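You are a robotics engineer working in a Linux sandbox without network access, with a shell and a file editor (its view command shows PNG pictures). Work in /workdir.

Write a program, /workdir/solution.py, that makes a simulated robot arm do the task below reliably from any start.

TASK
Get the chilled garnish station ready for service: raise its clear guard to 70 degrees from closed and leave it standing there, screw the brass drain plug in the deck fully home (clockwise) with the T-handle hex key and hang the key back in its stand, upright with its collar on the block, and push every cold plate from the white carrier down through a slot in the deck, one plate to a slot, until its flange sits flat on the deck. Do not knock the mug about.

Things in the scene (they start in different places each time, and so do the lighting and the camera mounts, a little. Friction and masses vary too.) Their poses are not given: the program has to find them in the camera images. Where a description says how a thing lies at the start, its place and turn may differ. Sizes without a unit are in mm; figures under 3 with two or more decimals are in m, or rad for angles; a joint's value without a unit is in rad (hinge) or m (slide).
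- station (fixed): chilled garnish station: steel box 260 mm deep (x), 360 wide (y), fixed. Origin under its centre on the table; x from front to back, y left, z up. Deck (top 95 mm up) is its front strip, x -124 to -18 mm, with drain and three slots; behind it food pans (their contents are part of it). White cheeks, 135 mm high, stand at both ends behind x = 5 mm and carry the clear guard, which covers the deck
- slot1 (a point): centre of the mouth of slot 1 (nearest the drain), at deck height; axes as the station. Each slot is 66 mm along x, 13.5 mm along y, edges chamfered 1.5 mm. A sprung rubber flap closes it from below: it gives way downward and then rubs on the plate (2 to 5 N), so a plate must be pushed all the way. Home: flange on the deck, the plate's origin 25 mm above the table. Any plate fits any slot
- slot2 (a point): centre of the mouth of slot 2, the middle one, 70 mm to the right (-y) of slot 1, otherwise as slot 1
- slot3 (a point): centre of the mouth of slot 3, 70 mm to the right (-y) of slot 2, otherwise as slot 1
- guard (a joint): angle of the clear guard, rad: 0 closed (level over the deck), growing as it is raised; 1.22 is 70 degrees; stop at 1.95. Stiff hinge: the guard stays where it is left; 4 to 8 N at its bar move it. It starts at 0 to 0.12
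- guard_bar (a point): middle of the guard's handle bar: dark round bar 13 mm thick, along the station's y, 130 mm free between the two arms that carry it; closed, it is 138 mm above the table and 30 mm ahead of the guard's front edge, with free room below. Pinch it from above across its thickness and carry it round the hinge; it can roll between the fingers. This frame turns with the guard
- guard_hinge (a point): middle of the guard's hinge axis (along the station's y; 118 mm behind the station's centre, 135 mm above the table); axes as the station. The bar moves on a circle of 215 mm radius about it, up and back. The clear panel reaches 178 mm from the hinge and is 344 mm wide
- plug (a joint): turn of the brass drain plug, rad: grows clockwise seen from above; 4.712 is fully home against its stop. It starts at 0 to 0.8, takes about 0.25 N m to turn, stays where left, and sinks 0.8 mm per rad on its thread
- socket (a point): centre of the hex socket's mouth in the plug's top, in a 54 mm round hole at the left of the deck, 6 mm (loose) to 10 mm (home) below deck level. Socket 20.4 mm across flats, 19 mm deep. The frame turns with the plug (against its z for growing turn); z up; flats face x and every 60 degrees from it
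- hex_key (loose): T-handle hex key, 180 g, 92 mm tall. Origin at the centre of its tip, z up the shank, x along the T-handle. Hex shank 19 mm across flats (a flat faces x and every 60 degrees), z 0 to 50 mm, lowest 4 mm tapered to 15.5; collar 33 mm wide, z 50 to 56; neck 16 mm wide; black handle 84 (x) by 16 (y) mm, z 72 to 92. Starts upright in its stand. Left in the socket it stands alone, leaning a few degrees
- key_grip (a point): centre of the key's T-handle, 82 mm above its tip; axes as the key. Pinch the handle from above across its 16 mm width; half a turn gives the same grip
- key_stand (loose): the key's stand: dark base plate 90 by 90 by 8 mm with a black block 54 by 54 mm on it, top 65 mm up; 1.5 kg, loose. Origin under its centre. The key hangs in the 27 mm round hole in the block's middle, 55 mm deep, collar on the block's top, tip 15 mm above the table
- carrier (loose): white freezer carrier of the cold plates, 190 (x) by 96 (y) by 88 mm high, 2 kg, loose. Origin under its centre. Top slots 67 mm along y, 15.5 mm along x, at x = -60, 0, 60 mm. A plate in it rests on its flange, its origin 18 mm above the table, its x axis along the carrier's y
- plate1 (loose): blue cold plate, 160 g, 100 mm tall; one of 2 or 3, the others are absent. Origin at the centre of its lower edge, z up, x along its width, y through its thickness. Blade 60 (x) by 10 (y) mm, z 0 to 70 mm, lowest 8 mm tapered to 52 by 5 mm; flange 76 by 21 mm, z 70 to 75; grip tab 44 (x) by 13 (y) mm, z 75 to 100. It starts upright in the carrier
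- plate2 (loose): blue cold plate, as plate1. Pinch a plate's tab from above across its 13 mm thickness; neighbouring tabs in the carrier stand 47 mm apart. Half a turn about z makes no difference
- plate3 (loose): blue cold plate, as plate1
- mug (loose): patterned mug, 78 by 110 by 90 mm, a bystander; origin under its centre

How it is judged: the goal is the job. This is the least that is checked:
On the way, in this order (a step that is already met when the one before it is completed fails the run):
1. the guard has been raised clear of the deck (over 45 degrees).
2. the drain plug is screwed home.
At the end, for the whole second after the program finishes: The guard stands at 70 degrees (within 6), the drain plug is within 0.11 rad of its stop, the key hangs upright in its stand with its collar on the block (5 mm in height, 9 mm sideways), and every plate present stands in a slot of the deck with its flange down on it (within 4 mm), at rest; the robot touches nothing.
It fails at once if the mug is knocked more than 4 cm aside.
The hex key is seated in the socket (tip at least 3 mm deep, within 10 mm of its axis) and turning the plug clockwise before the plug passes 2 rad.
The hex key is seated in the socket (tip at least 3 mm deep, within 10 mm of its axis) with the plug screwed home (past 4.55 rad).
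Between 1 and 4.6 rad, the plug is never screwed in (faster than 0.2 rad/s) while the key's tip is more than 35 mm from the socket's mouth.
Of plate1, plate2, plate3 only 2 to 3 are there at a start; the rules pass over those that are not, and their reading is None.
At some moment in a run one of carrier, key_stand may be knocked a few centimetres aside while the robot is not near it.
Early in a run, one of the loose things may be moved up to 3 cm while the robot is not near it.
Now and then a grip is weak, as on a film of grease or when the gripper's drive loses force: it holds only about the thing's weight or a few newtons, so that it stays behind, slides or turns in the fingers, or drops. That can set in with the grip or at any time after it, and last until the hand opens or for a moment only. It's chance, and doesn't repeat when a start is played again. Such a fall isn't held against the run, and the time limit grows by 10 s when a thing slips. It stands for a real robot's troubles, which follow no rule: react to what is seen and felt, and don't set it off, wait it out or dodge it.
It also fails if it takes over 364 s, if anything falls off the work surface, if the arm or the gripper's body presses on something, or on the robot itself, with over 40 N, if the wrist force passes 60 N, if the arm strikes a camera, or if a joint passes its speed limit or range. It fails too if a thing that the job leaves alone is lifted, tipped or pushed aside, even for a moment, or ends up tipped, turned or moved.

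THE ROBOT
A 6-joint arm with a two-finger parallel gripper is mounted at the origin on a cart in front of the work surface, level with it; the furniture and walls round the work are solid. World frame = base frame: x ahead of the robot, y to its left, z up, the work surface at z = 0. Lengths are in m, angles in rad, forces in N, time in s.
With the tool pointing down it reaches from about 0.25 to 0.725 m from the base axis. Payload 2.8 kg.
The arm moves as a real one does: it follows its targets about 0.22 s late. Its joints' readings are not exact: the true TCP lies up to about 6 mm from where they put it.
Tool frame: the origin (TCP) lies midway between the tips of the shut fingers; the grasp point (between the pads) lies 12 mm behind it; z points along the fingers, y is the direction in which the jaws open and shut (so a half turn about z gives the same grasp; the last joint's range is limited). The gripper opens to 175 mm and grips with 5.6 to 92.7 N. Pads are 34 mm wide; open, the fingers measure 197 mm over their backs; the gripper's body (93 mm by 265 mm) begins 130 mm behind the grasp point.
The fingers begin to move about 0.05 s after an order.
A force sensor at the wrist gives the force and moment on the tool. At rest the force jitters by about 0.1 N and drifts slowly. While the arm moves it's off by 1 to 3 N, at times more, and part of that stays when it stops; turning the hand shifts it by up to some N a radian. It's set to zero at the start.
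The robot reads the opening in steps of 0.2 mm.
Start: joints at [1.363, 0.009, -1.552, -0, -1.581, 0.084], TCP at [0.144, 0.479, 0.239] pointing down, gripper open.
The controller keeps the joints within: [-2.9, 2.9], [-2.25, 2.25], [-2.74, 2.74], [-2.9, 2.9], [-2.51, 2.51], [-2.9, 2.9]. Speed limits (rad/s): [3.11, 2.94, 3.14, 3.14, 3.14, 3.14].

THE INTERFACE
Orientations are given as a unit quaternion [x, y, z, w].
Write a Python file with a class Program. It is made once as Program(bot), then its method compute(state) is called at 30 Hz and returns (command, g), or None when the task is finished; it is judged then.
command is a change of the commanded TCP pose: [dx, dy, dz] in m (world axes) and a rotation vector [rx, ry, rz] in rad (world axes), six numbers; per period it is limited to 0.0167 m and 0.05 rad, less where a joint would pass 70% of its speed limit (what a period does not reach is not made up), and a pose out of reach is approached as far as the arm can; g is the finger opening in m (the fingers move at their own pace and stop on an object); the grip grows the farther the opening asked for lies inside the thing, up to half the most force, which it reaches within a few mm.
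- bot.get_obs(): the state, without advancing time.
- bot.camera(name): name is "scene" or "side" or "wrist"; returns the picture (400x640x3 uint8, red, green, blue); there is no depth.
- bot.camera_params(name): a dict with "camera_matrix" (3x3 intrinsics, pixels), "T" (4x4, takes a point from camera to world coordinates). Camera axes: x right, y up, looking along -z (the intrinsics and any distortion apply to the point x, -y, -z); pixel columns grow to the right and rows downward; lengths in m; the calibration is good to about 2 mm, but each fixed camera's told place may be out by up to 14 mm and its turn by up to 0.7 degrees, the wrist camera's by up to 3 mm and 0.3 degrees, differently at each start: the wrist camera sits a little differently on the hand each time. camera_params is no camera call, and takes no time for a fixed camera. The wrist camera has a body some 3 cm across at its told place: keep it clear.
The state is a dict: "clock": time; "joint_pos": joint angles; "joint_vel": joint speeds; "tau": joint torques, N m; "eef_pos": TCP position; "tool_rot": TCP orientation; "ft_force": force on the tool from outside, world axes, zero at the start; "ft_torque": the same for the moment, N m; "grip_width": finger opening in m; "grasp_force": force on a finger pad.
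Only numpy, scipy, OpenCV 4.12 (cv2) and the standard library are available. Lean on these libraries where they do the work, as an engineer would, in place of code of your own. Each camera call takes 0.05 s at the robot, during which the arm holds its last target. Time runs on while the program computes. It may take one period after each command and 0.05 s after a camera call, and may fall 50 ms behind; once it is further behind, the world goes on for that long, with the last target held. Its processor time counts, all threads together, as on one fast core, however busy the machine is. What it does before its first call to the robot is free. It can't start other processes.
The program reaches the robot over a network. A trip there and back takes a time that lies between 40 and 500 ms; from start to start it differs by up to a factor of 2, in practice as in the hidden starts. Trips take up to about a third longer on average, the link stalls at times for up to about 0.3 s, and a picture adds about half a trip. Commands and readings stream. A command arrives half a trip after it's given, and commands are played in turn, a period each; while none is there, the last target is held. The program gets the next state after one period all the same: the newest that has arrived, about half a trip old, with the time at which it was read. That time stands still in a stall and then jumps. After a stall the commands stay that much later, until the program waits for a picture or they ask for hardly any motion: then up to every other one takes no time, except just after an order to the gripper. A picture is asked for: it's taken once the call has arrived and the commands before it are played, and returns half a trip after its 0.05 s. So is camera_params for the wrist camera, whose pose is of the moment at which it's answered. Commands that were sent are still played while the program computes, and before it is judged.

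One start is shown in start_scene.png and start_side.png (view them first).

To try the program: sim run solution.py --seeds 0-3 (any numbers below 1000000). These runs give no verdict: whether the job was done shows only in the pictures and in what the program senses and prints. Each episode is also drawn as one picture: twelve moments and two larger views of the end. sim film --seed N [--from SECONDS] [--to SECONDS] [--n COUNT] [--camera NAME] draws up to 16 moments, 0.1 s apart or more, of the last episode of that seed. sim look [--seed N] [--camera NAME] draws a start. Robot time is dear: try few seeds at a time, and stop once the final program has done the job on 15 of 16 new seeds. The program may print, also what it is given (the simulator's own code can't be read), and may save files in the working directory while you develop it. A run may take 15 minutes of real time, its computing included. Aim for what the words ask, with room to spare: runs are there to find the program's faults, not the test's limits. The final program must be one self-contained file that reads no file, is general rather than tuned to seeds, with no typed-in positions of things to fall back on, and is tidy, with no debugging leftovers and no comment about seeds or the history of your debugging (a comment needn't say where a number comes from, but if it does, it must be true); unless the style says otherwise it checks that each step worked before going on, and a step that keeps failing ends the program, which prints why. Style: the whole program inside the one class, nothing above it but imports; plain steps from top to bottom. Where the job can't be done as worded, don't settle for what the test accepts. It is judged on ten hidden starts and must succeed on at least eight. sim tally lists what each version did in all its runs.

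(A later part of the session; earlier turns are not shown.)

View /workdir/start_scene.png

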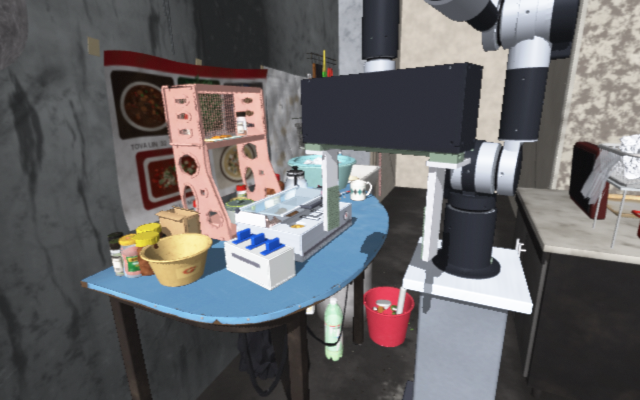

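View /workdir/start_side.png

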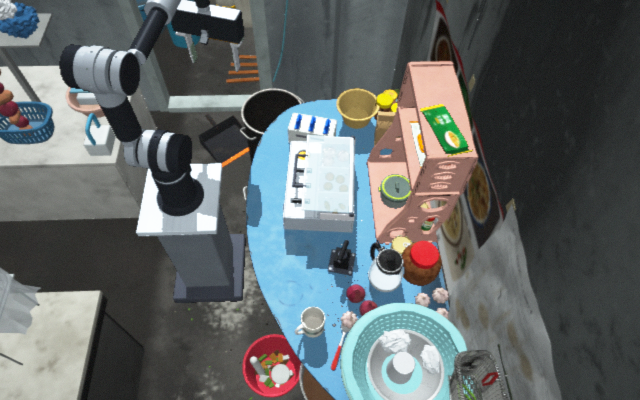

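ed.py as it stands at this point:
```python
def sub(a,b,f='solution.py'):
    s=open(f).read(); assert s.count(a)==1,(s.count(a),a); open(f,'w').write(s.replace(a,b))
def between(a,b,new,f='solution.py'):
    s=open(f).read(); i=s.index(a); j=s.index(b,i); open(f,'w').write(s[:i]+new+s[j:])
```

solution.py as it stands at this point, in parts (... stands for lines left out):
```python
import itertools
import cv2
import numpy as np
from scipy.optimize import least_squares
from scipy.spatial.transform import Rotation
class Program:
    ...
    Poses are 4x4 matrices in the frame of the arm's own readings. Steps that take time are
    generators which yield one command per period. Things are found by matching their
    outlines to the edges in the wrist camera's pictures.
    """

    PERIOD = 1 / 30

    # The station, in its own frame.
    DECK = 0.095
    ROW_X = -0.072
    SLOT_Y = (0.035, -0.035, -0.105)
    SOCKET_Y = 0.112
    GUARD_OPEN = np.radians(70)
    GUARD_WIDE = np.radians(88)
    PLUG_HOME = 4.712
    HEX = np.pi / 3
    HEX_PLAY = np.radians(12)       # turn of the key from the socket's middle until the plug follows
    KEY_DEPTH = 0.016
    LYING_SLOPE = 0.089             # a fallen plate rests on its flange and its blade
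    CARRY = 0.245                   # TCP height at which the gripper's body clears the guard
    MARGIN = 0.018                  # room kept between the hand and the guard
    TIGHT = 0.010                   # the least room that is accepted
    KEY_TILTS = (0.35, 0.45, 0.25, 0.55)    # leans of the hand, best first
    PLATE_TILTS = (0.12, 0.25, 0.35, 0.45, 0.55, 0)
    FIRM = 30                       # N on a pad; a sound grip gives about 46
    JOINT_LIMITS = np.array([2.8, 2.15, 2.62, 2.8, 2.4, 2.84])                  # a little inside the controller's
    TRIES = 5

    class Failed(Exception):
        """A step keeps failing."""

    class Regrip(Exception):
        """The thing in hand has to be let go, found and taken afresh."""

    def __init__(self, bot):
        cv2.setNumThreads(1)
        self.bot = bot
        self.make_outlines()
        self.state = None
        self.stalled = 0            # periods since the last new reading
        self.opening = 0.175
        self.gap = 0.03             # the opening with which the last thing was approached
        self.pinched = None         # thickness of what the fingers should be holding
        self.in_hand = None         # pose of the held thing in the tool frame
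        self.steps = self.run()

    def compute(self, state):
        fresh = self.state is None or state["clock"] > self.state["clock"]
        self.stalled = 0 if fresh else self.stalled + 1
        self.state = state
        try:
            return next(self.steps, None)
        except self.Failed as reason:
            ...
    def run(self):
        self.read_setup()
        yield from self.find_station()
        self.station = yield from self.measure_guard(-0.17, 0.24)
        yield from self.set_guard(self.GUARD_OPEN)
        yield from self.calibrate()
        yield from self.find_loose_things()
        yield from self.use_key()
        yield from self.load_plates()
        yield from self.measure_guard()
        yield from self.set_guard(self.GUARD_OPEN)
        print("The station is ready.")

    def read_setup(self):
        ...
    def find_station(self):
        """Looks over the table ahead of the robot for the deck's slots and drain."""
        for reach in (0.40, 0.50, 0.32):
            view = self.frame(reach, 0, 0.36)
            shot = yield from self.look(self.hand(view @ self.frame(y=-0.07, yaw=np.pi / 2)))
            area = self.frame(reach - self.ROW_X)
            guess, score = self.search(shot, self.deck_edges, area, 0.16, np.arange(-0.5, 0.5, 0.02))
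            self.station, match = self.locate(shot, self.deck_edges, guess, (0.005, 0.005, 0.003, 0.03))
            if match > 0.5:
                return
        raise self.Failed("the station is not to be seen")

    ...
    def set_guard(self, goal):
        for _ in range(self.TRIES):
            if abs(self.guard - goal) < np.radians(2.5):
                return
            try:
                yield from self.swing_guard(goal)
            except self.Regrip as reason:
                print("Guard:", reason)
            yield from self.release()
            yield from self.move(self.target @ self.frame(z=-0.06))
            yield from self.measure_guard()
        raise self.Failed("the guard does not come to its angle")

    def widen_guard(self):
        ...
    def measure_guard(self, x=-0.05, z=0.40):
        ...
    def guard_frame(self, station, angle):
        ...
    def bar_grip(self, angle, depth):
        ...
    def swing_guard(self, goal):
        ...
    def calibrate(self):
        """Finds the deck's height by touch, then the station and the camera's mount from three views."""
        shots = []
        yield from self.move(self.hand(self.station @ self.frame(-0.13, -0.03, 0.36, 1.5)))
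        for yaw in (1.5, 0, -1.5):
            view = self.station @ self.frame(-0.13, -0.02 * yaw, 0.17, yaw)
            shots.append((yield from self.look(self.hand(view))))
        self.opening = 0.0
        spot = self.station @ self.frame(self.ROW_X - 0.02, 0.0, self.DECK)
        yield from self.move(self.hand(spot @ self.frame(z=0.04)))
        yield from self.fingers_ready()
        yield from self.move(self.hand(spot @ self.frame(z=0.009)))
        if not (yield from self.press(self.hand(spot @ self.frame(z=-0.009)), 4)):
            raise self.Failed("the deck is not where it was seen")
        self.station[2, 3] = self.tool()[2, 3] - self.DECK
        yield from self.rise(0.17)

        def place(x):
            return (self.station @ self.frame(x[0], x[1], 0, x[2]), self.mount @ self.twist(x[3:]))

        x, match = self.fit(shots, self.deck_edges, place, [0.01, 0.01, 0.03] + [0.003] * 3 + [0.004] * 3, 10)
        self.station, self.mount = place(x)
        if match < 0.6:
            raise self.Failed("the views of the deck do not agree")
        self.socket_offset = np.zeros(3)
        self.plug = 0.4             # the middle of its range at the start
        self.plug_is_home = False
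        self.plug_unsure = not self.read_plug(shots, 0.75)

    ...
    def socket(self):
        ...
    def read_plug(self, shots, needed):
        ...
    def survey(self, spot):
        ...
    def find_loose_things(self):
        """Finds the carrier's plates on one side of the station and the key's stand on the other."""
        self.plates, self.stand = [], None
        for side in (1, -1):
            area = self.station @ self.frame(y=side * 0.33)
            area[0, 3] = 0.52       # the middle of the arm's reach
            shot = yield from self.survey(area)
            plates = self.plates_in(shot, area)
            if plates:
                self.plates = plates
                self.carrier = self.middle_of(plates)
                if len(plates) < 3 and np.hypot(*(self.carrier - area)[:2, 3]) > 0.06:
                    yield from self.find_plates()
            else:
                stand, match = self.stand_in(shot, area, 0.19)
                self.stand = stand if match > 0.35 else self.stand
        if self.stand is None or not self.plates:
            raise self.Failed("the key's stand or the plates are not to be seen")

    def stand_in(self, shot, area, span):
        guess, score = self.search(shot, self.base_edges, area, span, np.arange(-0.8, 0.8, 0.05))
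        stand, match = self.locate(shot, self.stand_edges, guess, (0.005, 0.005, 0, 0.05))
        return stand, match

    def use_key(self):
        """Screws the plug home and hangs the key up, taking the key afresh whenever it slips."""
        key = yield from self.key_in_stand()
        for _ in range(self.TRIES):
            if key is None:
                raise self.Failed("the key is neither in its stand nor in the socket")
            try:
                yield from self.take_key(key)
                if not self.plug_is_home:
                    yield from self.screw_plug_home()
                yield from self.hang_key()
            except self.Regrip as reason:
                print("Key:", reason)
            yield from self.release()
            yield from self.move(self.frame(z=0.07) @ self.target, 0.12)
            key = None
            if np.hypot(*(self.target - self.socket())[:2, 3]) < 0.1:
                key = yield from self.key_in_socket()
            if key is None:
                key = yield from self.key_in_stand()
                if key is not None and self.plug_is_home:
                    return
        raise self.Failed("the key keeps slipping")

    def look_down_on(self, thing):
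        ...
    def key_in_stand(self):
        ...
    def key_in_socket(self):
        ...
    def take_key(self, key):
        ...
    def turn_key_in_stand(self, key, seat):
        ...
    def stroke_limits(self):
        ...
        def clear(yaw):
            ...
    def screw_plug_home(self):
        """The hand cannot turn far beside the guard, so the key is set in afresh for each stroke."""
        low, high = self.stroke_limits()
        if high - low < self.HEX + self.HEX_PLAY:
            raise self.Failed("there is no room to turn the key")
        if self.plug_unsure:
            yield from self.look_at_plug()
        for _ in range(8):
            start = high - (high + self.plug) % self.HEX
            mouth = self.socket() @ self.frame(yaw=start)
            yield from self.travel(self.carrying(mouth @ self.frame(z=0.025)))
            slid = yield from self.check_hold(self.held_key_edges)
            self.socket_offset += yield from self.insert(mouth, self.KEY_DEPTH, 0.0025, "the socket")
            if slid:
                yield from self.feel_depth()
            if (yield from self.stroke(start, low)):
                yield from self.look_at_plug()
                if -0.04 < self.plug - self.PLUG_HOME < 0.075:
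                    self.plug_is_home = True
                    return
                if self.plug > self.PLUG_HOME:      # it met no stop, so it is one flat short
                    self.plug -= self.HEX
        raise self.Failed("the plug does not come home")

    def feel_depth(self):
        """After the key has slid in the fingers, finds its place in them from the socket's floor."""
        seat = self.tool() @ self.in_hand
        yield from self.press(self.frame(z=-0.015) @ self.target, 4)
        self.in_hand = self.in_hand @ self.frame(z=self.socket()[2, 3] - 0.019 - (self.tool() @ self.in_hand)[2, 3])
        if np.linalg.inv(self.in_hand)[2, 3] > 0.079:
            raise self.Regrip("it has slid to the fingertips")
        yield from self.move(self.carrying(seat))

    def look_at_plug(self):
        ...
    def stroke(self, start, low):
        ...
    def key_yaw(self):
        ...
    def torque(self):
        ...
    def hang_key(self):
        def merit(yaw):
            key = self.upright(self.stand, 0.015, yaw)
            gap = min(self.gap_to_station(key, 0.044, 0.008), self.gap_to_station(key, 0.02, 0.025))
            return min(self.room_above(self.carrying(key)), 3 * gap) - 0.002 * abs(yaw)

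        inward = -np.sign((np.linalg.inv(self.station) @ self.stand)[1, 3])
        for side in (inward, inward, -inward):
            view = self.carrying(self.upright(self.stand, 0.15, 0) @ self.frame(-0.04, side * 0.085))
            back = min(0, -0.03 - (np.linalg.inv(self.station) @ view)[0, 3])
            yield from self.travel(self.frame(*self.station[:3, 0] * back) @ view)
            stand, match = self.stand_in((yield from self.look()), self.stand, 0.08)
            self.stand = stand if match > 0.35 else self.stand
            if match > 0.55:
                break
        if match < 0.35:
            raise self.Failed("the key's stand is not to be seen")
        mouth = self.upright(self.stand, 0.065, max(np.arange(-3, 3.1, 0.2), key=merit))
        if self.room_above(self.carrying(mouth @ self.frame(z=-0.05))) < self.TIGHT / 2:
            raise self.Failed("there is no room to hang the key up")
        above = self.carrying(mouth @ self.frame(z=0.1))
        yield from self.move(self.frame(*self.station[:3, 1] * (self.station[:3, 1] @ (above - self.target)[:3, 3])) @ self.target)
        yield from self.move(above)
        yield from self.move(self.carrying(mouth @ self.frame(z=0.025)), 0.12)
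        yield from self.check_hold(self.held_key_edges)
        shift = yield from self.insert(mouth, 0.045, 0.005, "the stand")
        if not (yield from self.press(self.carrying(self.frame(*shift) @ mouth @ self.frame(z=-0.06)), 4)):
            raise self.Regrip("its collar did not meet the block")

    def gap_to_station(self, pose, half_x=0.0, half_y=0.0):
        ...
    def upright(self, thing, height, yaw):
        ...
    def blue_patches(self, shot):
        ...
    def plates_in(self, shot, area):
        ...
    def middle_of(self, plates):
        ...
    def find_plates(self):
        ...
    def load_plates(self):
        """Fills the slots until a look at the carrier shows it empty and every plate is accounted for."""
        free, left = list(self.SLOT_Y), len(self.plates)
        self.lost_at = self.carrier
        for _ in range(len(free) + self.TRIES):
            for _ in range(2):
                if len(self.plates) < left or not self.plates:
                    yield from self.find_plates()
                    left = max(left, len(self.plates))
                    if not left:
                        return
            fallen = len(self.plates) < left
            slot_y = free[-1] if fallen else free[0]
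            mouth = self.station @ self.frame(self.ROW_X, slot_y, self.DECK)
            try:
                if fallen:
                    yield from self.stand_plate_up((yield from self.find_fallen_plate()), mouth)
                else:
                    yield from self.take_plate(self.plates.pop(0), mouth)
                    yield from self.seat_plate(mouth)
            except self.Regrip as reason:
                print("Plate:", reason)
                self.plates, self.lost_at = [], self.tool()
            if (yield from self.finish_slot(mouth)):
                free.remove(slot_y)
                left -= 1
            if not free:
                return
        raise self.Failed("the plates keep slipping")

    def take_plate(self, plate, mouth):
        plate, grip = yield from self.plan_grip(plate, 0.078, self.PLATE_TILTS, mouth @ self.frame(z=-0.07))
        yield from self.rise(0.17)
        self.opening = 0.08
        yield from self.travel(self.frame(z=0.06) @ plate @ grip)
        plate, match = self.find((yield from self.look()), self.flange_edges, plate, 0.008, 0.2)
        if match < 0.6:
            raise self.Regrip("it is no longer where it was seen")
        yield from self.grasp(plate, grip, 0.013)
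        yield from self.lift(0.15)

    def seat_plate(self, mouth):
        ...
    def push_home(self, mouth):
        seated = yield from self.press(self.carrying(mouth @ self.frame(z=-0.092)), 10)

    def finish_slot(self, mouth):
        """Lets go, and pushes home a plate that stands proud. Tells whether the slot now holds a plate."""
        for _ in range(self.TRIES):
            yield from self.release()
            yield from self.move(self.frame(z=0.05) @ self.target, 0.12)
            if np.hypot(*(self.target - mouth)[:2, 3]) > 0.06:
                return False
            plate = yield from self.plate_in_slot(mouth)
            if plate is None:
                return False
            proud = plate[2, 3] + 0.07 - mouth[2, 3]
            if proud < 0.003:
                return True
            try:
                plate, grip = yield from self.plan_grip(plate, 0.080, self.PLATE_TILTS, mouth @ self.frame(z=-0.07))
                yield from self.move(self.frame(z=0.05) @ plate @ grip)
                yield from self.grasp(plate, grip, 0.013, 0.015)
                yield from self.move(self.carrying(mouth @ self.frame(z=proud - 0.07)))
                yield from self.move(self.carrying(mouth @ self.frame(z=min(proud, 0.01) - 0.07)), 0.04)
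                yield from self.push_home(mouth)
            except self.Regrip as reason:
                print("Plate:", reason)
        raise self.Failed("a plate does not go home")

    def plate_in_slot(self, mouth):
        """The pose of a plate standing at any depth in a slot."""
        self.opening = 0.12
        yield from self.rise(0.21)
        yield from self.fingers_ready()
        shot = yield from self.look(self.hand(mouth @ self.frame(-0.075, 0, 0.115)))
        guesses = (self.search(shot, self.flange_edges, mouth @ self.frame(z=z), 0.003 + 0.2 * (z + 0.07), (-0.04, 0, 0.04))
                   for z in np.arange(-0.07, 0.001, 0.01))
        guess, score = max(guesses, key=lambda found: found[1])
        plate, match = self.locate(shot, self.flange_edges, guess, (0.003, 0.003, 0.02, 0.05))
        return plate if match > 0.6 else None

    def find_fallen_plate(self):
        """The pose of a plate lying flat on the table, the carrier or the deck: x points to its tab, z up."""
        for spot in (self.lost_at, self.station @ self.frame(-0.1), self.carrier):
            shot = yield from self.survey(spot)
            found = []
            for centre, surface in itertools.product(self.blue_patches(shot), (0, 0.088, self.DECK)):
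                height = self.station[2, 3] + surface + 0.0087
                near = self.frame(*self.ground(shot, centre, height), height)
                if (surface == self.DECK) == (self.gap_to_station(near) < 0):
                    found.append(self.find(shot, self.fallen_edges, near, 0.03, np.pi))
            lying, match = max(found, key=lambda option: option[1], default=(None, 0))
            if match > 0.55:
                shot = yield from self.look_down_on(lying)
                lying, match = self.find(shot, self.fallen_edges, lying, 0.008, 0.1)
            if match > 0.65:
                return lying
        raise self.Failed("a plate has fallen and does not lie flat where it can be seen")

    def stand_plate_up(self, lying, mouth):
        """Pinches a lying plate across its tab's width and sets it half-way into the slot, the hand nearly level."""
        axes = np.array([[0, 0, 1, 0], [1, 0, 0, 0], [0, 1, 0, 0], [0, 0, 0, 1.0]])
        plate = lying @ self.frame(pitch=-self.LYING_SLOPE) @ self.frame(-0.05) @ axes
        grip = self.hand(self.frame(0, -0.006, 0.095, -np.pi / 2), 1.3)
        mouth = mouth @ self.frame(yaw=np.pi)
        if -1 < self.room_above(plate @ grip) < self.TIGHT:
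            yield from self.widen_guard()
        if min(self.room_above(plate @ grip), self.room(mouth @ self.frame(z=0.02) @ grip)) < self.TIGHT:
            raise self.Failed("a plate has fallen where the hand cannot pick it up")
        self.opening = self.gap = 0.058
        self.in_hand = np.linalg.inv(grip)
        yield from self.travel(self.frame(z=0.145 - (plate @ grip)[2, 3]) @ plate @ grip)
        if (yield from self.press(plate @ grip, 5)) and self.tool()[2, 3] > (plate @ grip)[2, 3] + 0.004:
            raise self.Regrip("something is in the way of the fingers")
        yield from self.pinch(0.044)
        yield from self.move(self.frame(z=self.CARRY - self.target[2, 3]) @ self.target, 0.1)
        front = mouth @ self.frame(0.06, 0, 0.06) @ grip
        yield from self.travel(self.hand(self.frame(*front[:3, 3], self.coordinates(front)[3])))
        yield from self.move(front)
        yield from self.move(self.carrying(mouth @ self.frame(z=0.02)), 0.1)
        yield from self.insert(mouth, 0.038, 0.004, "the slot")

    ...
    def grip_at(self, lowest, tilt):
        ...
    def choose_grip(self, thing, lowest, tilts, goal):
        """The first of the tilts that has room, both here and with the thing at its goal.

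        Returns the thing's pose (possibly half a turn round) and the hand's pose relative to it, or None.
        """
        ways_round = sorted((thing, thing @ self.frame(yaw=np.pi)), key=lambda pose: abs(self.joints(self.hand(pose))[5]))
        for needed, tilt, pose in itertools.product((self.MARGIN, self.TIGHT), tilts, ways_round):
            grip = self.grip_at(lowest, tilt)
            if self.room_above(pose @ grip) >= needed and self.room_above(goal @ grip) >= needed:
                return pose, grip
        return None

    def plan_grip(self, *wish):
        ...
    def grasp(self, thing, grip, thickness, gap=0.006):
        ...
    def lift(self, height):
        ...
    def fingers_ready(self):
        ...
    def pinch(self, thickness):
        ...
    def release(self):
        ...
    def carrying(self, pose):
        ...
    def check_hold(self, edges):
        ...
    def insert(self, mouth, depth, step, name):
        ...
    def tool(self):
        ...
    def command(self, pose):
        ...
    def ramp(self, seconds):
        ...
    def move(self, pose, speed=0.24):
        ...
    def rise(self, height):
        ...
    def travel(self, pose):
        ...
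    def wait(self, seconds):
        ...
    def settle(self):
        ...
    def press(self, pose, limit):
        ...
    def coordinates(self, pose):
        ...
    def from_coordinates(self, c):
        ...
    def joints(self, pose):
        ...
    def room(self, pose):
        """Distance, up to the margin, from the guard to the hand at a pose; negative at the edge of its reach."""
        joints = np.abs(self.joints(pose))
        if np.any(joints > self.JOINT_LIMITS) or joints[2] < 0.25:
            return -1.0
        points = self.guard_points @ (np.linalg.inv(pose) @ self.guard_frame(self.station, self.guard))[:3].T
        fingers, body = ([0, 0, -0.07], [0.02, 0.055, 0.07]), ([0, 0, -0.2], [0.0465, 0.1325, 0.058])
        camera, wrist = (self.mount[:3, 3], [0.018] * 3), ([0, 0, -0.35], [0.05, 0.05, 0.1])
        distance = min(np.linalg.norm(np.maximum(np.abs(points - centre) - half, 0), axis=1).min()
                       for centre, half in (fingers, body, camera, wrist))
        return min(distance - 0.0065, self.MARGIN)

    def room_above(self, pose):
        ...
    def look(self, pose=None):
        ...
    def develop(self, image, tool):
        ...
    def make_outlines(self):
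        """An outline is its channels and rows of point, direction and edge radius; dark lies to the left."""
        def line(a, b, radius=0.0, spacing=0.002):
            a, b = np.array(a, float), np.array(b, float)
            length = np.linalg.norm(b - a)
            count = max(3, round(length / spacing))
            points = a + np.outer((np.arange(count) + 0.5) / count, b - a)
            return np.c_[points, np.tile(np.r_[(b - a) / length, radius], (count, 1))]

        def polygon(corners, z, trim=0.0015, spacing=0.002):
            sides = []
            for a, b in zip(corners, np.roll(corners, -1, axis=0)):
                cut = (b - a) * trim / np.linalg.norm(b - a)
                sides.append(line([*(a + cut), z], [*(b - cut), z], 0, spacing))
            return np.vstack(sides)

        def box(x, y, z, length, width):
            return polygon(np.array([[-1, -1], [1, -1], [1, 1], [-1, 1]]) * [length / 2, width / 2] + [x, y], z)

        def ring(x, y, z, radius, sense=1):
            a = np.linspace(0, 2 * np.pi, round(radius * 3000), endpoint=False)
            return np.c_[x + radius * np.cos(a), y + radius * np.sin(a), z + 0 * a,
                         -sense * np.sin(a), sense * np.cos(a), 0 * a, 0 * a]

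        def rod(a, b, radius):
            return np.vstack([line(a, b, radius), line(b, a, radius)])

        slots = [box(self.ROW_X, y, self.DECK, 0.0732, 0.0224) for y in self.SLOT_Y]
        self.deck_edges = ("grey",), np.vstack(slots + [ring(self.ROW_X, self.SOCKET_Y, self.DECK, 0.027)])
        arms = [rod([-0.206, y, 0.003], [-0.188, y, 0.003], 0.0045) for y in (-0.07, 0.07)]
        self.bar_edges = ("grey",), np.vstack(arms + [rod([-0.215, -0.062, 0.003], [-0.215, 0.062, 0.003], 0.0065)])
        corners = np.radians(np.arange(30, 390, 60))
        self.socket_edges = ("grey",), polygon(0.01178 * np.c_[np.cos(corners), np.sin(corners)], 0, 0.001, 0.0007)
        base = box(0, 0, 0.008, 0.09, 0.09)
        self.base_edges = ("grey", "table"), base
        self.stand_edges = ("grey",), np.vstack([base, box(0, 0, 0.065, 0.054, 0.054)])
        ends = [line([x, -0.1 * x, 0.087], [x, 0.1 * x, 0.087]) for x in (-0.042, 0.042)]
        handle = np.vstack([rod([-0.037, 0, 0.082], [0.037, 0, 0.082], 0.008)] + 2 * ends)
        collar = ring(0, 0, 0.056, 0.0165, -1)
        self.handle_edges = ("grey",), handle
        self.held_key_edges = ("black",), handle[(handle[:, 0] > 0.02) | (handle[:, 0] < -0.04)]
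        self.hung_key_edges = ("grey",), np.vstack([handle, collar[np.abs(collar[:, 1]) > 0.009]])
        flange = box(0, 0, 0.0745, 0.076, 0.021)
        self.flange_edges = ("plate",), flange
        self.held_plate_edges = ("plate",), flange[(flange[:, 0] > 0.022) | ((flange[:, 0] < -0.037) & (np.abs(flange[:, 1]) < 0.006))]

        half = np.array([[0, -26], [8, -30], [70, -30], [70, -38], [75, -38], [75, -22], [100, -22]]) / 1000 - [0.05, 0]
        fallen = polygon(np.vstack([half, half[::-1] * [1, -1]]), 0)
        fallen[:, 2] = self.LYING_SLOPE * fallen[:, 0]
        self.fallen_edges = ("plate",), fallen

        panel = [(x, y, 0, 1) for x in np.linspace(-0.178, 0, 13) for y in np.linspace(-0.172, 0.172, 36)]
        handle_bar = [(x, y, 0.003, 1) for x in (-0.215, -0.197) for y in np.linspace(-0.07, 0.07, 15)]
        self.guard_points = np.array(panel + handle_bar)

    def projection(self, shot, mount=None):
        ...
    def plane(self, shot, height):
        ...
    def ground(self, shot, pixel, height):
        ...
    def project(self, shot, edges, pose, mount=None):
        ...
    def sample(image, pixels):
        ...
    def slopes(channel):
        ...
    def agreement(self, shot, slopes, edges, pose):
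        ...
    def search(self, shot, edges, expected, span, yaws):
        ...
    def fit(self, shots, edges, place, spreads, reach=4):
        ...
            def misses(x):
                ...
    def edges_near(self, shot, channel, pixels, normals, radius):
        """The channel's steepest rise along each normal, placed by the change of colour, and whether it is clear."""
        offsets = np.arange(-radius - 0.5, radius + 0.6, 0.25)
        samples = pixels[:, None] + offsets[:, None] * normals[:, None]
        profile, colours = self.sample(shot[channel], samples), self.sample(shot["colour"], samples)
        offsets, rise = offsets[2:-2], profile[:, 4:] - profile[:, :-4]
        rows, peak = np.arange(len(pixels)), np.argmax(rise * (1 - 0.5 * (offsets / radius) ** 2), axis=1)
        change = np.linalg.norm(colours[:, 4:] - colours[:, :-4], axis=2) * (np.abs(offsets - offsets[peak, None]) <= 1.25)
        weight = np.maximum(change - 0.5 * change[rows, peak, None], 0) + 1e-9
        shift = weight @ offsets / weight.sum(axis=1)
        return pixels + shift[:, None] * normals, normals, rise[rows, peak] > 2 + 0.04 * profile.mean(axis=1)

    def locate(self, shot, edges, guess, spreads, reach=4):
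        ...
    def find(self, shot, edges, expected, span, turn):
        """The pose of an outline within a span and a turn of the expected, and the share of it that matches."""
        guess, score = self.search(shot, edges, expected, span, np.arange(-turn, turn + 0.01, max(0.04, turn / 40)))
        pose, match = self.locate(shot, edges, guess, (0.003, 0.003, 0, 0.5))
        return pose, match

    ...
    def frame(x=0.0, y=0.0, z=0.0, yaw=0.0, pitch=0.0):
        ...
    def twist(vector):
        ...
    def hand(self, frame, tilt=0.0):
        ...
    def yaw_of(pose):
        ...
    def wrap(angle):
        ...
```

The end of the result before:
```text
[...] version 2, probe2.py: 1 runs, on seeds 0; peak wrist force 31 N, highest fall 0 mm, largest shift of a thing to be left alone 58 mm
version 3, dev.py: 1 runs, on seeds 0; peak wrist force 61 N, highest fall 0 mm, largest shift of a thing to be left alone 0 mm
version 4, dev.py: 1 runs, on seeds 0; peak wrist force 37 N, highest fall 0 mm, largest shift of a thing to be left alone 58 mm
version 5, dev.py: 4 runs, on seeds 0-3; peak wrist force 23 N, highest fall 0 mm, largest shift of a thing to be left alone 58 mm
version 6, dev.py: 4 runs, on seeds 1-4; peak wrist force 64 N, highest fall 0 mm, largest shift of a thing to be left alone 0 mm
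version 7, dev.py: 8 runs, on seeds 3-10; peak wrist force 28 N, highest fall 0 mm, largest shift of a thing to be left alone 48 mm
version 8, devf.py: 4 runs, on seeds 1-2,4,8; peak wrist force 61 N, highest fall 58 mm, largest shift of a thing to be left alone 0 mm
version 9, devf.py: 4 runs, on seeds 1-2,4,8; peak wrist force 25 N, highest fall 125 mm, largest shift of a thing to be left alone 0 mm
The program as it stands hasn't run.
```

```bash
cd /workdir && ls -lt pics | head -40; ls d | head -60; sim --help 2>&1 | head -30
```

```text
total 42292
-rw-r--r-- 1 agent agent 327301 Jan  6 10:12 part_3_1.png
-rw-r--r-- 1 agent agent 931327 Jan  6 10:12 film_28_8.png
-rw-r--r-- 1 agent agent 932330 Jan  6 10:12 film_28_4.png
-rw-r--r-- 1 agent agent 933299 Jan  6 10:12 film_28_2.png
-rw-r--r-- 1 agent agent 858779 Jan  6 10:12 film_28_1.png
-rw-r--r-- 1 agent agent 621005 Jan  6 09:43 part_2_1.png
-rw-r--r-- 1 agent agent 929513 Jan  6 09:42 film_24_8.png
-rw-r--r-- 1 agent agent 917664 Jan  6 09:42 film_24_4.png
-rw-r--r-- 1 agent agent 917399 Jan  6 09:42 film_24_2.png
-rw-r--r-- 1 agent agent 839085 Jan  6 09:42 film_24_1.png
-rw-r--r-- 1 agent agent 875155 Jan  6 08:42 film_20_10.png
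-rw-r--r-- 1 agent agent 913329 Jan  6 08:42 film_20_9.png
-rw-r--r-- 1 agent agent 928592 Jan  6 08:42 film_20_8.png
-rw-r--r-- 1 agent agent 919582 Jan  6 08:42 film_20_7.png
-rw-r--r-- 1 agent agent 939603 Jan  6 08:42 film_20_6.png
-rw-r--r-- 1 agent agent 903581 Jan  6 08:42 film_20_5.png
-rw-r--r-- 1 agent agent 920419 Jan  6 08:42 film_20_4.png
-rw-r--r-- 1 agent agent 834798 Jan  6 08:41 film_20_3.png
-rw-r--r-- 1 agent agent 616903 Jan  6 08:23 part_1_3.png
-rw-r--r-- 1 agent agent 923619 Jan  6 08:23 film_12_4.png
-rw-r--r-- 1 agent agent 822695 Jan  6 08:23 film_12_3.png
-rw-r--r-- 1 agent agent 920475 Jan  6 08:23 film_12_2.png
-rw-r--r-- 1 agent agent 857152 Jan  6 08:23 film_12_1.png
-rw-r--r-- 1 agent agent 789846 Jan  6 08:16 film_8_3.png
-rw-r--r-- 1 agent agent 851259 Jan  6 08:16 film_8_2.png
-rw-r--r-- 1 agent agent 818934 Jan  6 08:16 film_8_1.png
-rw-r--r-- 1 agent agent 871131 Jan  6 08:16 film_8_0.png
-rw-r--r-- 1 agent agent 879567 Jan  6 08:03 film_4_0.png
-rw-r--r-- 1 agent agent 597768 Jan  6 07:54 part_0_0.png
-rw-r--r-- 1 agent agent 777867 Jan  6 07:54 film_3_0.png
-rw-r--r-- 1 agent agent 837914 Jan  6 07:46 film_2_0.png
-rw-r--r-- 1 agent agent 416577 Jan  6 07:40 look_42.png
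-rw-r--r-- 1 agent agent 427148 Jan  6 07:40 look_41.png
-rw-r--r-- 1 agent agent 425614 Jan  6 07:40 look_40.png
-rw-r--r-- 1 agent agent 426200 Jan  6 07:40 look_39.png
-rw-r--r-- 1 agent agent 427160 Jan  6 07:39 look_38.png
-rw-r--r-- 1 agent agent 428305 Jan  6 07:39 look_37.png
-rw-r--r-- 1 agent agent 427284 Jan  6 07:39 look_36.png
-rw-r--r-- 1 agent agent 420489 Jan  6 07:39 look_35.png
p1.pkl
p2.pkl
r_4897.pkl
r_9577.pkl
r_9584.pkl
r_9594.pkl
r_9595.pkl
r_9599.pkl
r_9606.pkl
r_9620.pkl
r_9621.pkl
r_9626.pkl
r_9632.pkl
usage: sim [-h] {run,look,film,tally} ...

positional arguments:
  {run,look,film,tally}

options:
  -h, --help            show this help message and exit
```

```bash
cd /workdir && sim film --seed 0 --from 0 --to 45 --n 16 --camera scene; sim film --seed 5 --from 0 --to 45 --n 16 --camera scene; sim film --seed 9 --from 0 --to 45 --n 16 --camera scene
```

```text
picture: /workdir/pics/part_4_0.png
picture: /workdir/pics/part_5_5.png
picture: /workdir/pics/part_6_9.png
```

View /workdir/pics/part_4_0.png

View /workdir/pics/film_8_0.png

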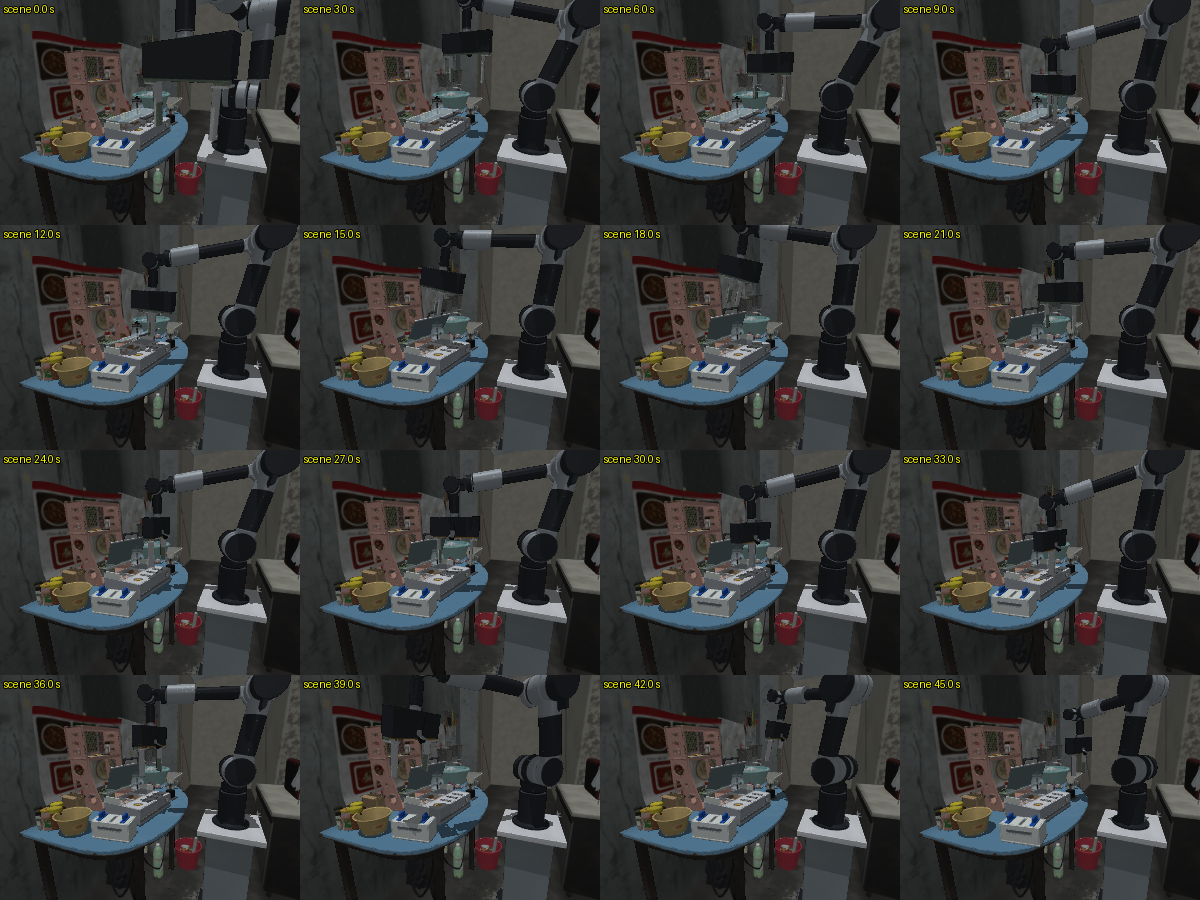

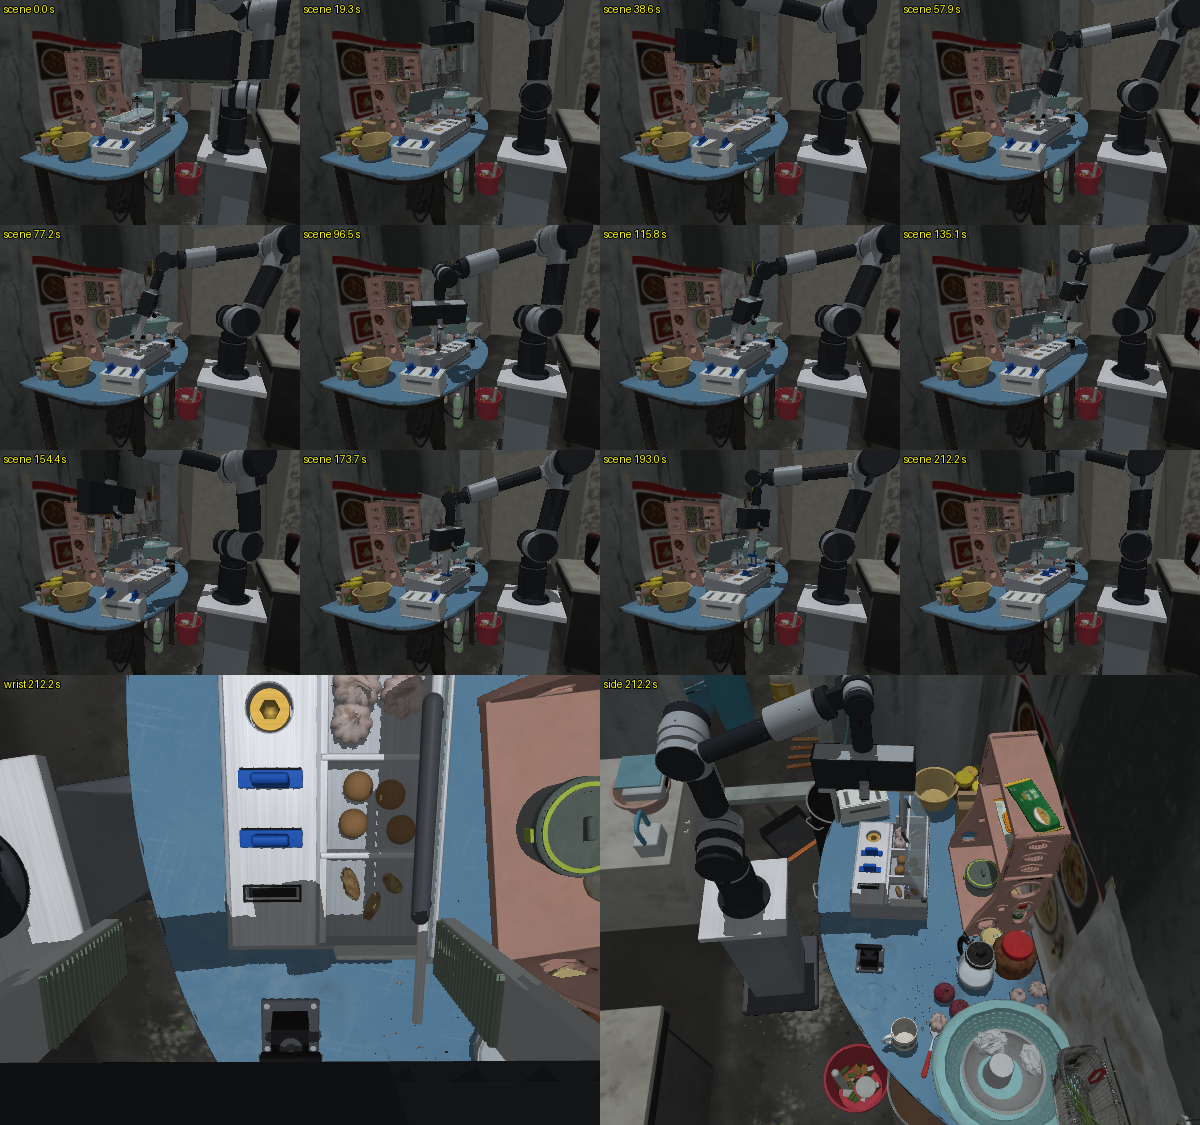

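View /workdir/pics/part_5_5.png

View /workdir/pics/part_6_9.png

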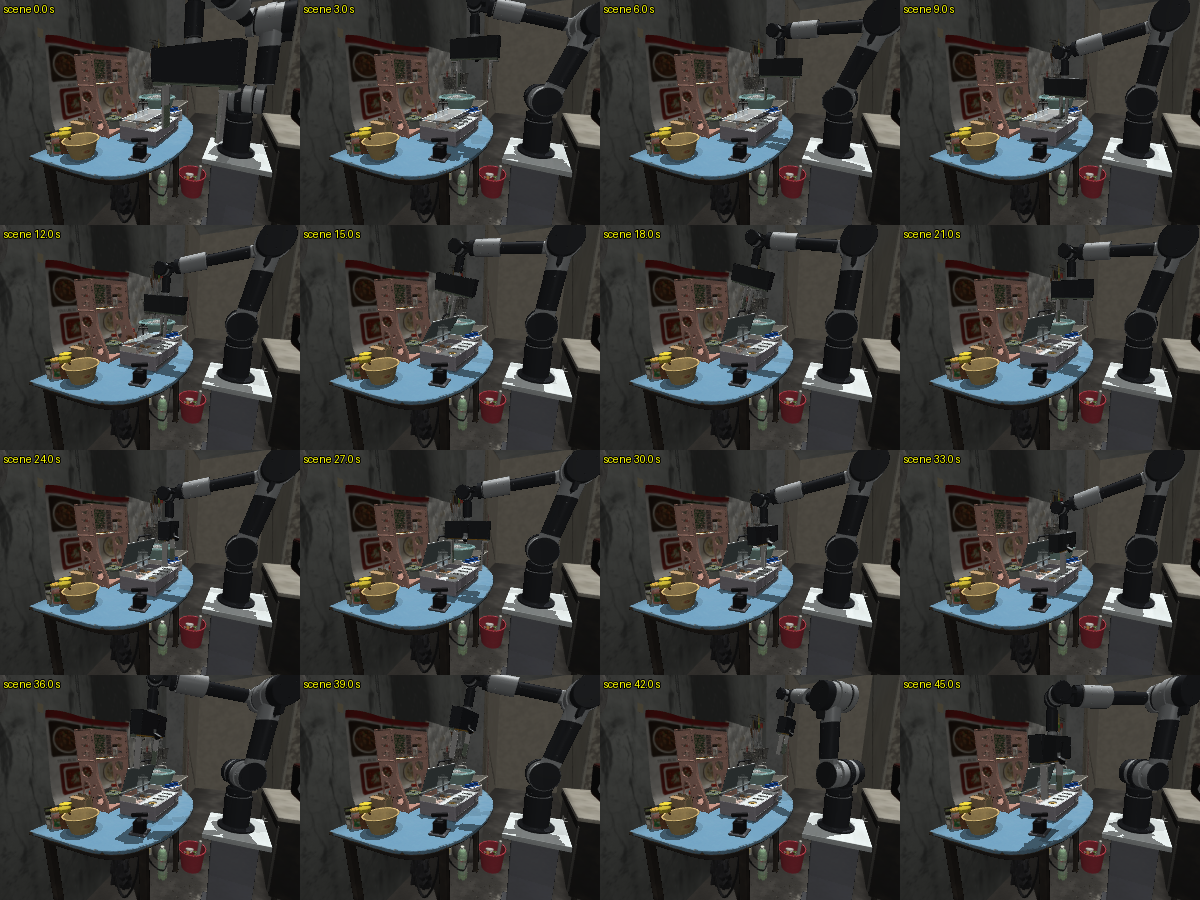

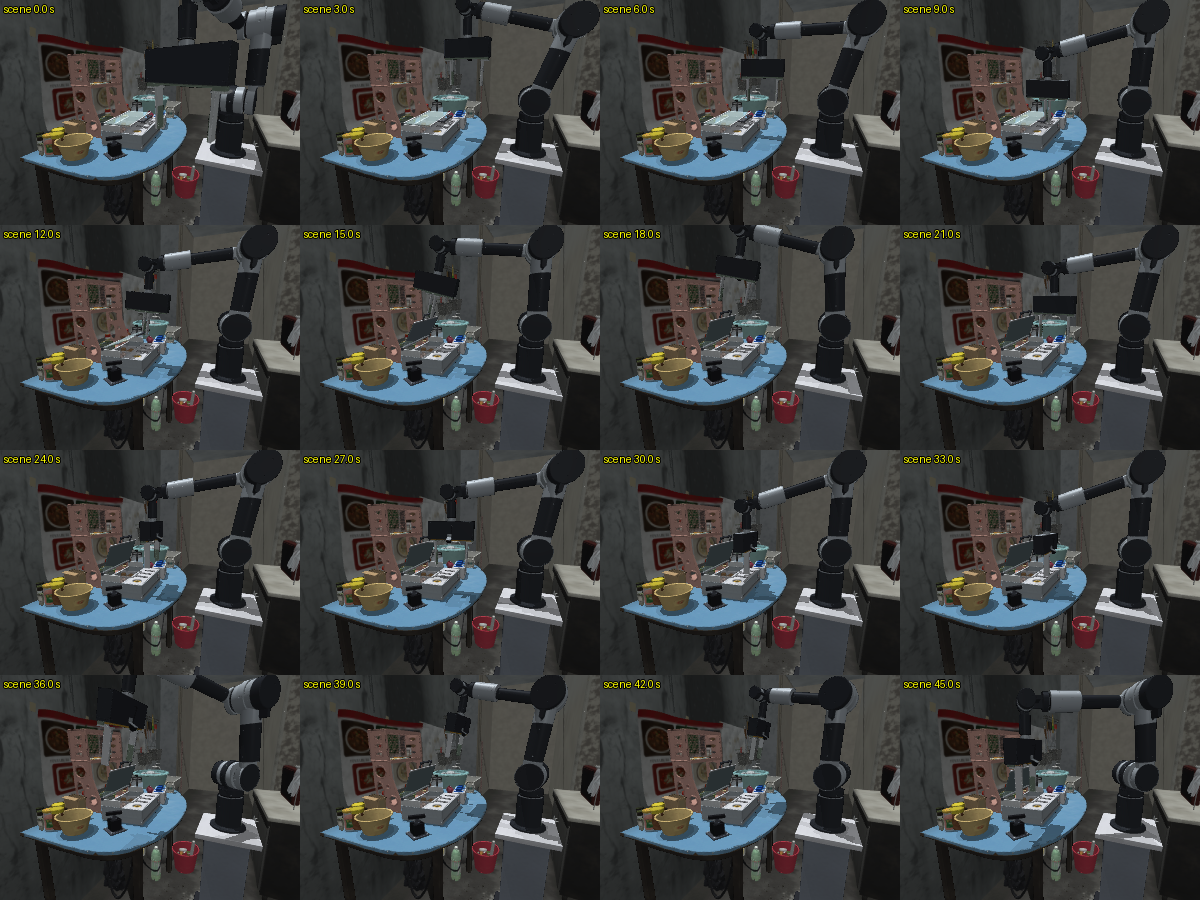

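```bash
cd /workdir && cp solution.py before_tidy.py && cat > t.py <<'EOF'
from ed import *
between('    # The station, in its own frame.','    class Failed','''    # The station, in its own frame. The places of the slots and the drain were measured in pictures.
    DECK = 0.095
    ROW_X = -0.072
    SLOT_Y = (0.035, -0.035, -0.105)
    SOCKET_Y = 0.112
    GUARD_OPEN = np.radians(70)
    GUARD_WIDE = np.radians(88)
    PLUG_HOME = 4.712

    HEX = np.pi / 3
    HEX_PLAY = np.radians(12)               # turn of the key from the socket's middle until the plug follows
    KEY_DEPTH = 0.016                       # of its tip in the socket while turning
    LYING_SLOPE = 0.089                     # a fallen plate rests on its flange and its blade
    CARRY = 0.245                           # TCP height at which the gripper's body clears the guard
    MARGIN = 0.018                          # room kept between the hand and the guard
    TIGHT = 0.010                           # the least room that is accepted
    OUT_OF_REACH = -1.0                     # the room at a pose that the arm cannot take
    KEY_TILTS = (0.35, 0.45, 0.25, 0.55)    # leans of the hand, best first
    PLATE_TILTS = (0.12, 0.25, 0.35, 0.45, 0.55, 0)
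    FIRM = 30                               # N on a pad; a sound grip gives about 46
    JOINT_LIMITS = np.array([2.8, 2.15, 2.62, 2.8, 2.4, 2.84])      # a little inside the controller's
    TRIES = 5

''')
sub('''        self.in_hand = None         # pose of the held thing in the tool frame
''','''        self.in_hand = None         # pose of the held thing in the tool frame
        self.target = None          # the commanded tool pose
        self.trip = self.lens = self.mount = None
        self.station = self.guard = self.stand = self.carrier = None
        self.socket_offset = np.zeros(3)    # where the socket was felt, from where it was seen
        self.plug = 0.4             # its turn; until it is seen, the middle of its range at the start
        self.plug_unsure = True
        self.plug_is_home = False
        self.plates = []            # poses of those seen in the carrier
''')
sub('''        self.socket_offset = np.zeros(3)
        self.plug = 0.4             # the middle of its range at the start
        self.plug_is_home = False
''','')
sub("        self.plates, self.stand = [], None\n","")
sub("guess, score = self.search(shot, self.deck_edges","guess, _ = self.search(shot, self.deck_edges")
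sub('''        for _ in range(self.TRIES):
            if abs(self.guard - goal) < np.radians(2.5):
                return
            try:
                yield from self.swing_guard(goal)
''','''        tries = 0
        while abs(self.guard - goal) > np.radians(2.5):
            tries += 1
            if tries > self.TRIES:
                raise self.Failed("the guard does not come to its angle")
            try:
                yield from self.swing_guard(goal)
''')
sub('''            yield from self.measure_guard()
        raise self.Failed("the guard does not come to its angle")
''','''            yield from self.measure_guard()
        print(f"The guard stands at {np.degrees(self.guard):.1f} degrees.")
''')
sub('''        guess, score = self.search(shot, self.base_edges, area, span, np.arange(-0.8, 0.8, 0.05))
        stand, match = self.locate(shot, self.stand_edges, guess, (0.005, 0.005, 0, 0.05))
        return stand, match
''','''        guess, _ = self.search(shot, self.base_edges, area, span, np.arange(-0.8, 0.8, 0.05))
        return self.locate(shot, self.stand_edges, guess, (0.005, 0.005, 0, 0.05))
''')
sub('''                if key is not None and self.plug_is_home:
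                    return
        raise self.Failed("the key keeps slipping")''','''                if key is not None and self.plug_is_home:
                    print("The key hangs in its stand.")
                    return
        raise self.Failed("the work with the key keeps failing")''')
sub('''                    self.plug_is_home = True
''','''                    print(f"The plug is home; it reads {self.plug:.3f} rad.")
                    self.plug_is_home = True
''')
sub('''        yield from self.press(self.frame(z=-0.015) @ self.target, 4)
''','''        if not (yield from self.press(self.frame(z=-0.015) @ self.target, 4)):
            raise self.Regrip("its tip did not meet the socket's floor")
''')
sub('''        yield from self.move(self.frame(*self.station[:3, 1] * (self.station[:3, 1] @ (above - self.target)[:3, 3])) @ self.target)
''','''        along = self.station[:3, 1]         # along the guard's front first, then back past its end
        yield from self.move(self.frame(*along * (along @ (above - self.target)[:3, 3])) @ self.target)
''')
sub('''        self.lost_at = self.carrier
''','''        lost_at = self.carrier
''')
sub("self.find_fallen_plate())","self.find_fallen_plate(lost_at))")
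sub("self.plates, self.lost_at = [], self.tool()","self.plates, lost_at = [], self.tool()")
sub("def find_fallen_plate(self):","def find_fallen_plate(self, lost_at):")
sub("for spot in (self.lost_at,","for spot in (lost_at,")
sub('"the plates keep slipping"','"a plate cannot be got into a slot"')
sub('''0.008, 0.2)
        if match < 0.6:''','''0.008, 0.2)
        if match < 0.65:''')
sub('''        seated = yield from self.press(''','''        yield from self.press(''')
sub('''            if proud < 0.003:
''','''            if proud < 0.003:
                print(f"A plate is home; its flange reads {1000 * proud:+.1f} mm from the deck.")
''')
sub('''        guesses = (self.search(shot, self.flange_edges, mouth @ self.frame(z=z), 0.003 + 0.2 * (z + 0.07), (-0.04, 0, 0.04))
                   for z in np.arange(-0.07, 0.001, 0.01))
        guess, score = max(''','''        guesses = (self.search(shot, self.flange_edges, mouth @ self.frame(z=proud - 0.07),
                               0.003 + 0.2 * proud, (-0.04, 0, 0.04)) for proud in np.arange(0, 0.071, 0.01))
        guess, _ = max(''')
sub("if -1 < self.room_above","if self.OUT_OF_REACH < self.room_above")
sub("            return -1.0\n","            return self.OUT_OF_REACH\n")
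sub('from the guard to the hand at a pose; negative at the edge of its reach."""','from the guard to the hand at a pose."""')
sub('''        ways_round = sorted((thing, thing @ self.frame(yaw=np.pi)), key=lambda pose: abs(self.joints(self.hand(pose))[5]))
''','''        ways_round = sorted((thing, thing @ self.frame(yaw=np.pi)),
                            key=lambda pose: abs(self.joints(self.hand(pose))[5]))
''')
sub('''        self.held_plate_edges = ("plate",), flange[(flange[:, 0] > 0.022) | ((flange[:, 0] < -0.037) & (np.abs(flange[:, 1]) < 0.006))]
''','''        far_end = (flange[:, 0] < -0.037) & (np.abs(flange[:, 1]) < 0.006)
        self.held_plate_edges = ("plate",), flange[(flange[:, 0] > 0.022) | far_end]
''')
sub('''        change = np.linalg.norm(colours[:, 4:] - colours[:, :-4], axis=2) * (np.abs(offsets - offsets[peak, None]) <= 1.25)
''','''        near_peak = np.abs(offsets - offsets[peak, None]) <= 1.25
        change = np.linalg.norm(colours[:, 4:] - colours[:, :-4], axis=2) * near_peak
''')
sub('''        guess, score = self.search(shot, edges, expected, span, np.arange(-turn, turn + 0.01, max(0.04, turn / 40)))
        pose, match = self.locate(shot, edges, guess, (0.003, 0.003, 0, 0.5))
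        return pose, match
''','''        guess, _ = self.search(shot, edges, expected, span, np.arange(-turn, turn + 0.01, max(0.04, turn / 40)))
        return self.locate(shot, edges, guess, (0.003, 0.003, 0, 0.5))
''')
EOF
python t.py && awk 'length>120{print FILENAME": "FNR": "length}' solution.py; python -m pyflakes solution.py 2>&1 | head; python -c "
import solution; p=solution.Program(None); print('ok')"; grep -n "lost_at\|score" solution.py
```

```text
ok
151:        scores = [self.agreement(shot, slopes, self.bar_edges, self.guard_frame(station, a)) for a in angles]
152:        rough = angles[np.argmax(scores)]
513:        lost_at = self.carrier
526:                    yield from self.stand_plate_up((yield from self.find_fallen_plate(lost_at)), mouth)
532:                self.plates, lost_at = [], self.tool()
597:    def find_fallen_plate(self, lost_at):
599:        for spot in (lost_at, self.station @ self.frame(-0.1), self.carrier):
1000:            _, score, _, at = cv2.minMaxLoc(cv2.matchTemplate(field, template, cv2.TM_CCORR))
1001:            if score / len(cells) > best[0]:
1002:                best = (score / len(cells), self.frame(*(np.array(at) - reach) * cell) @ pose)
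```

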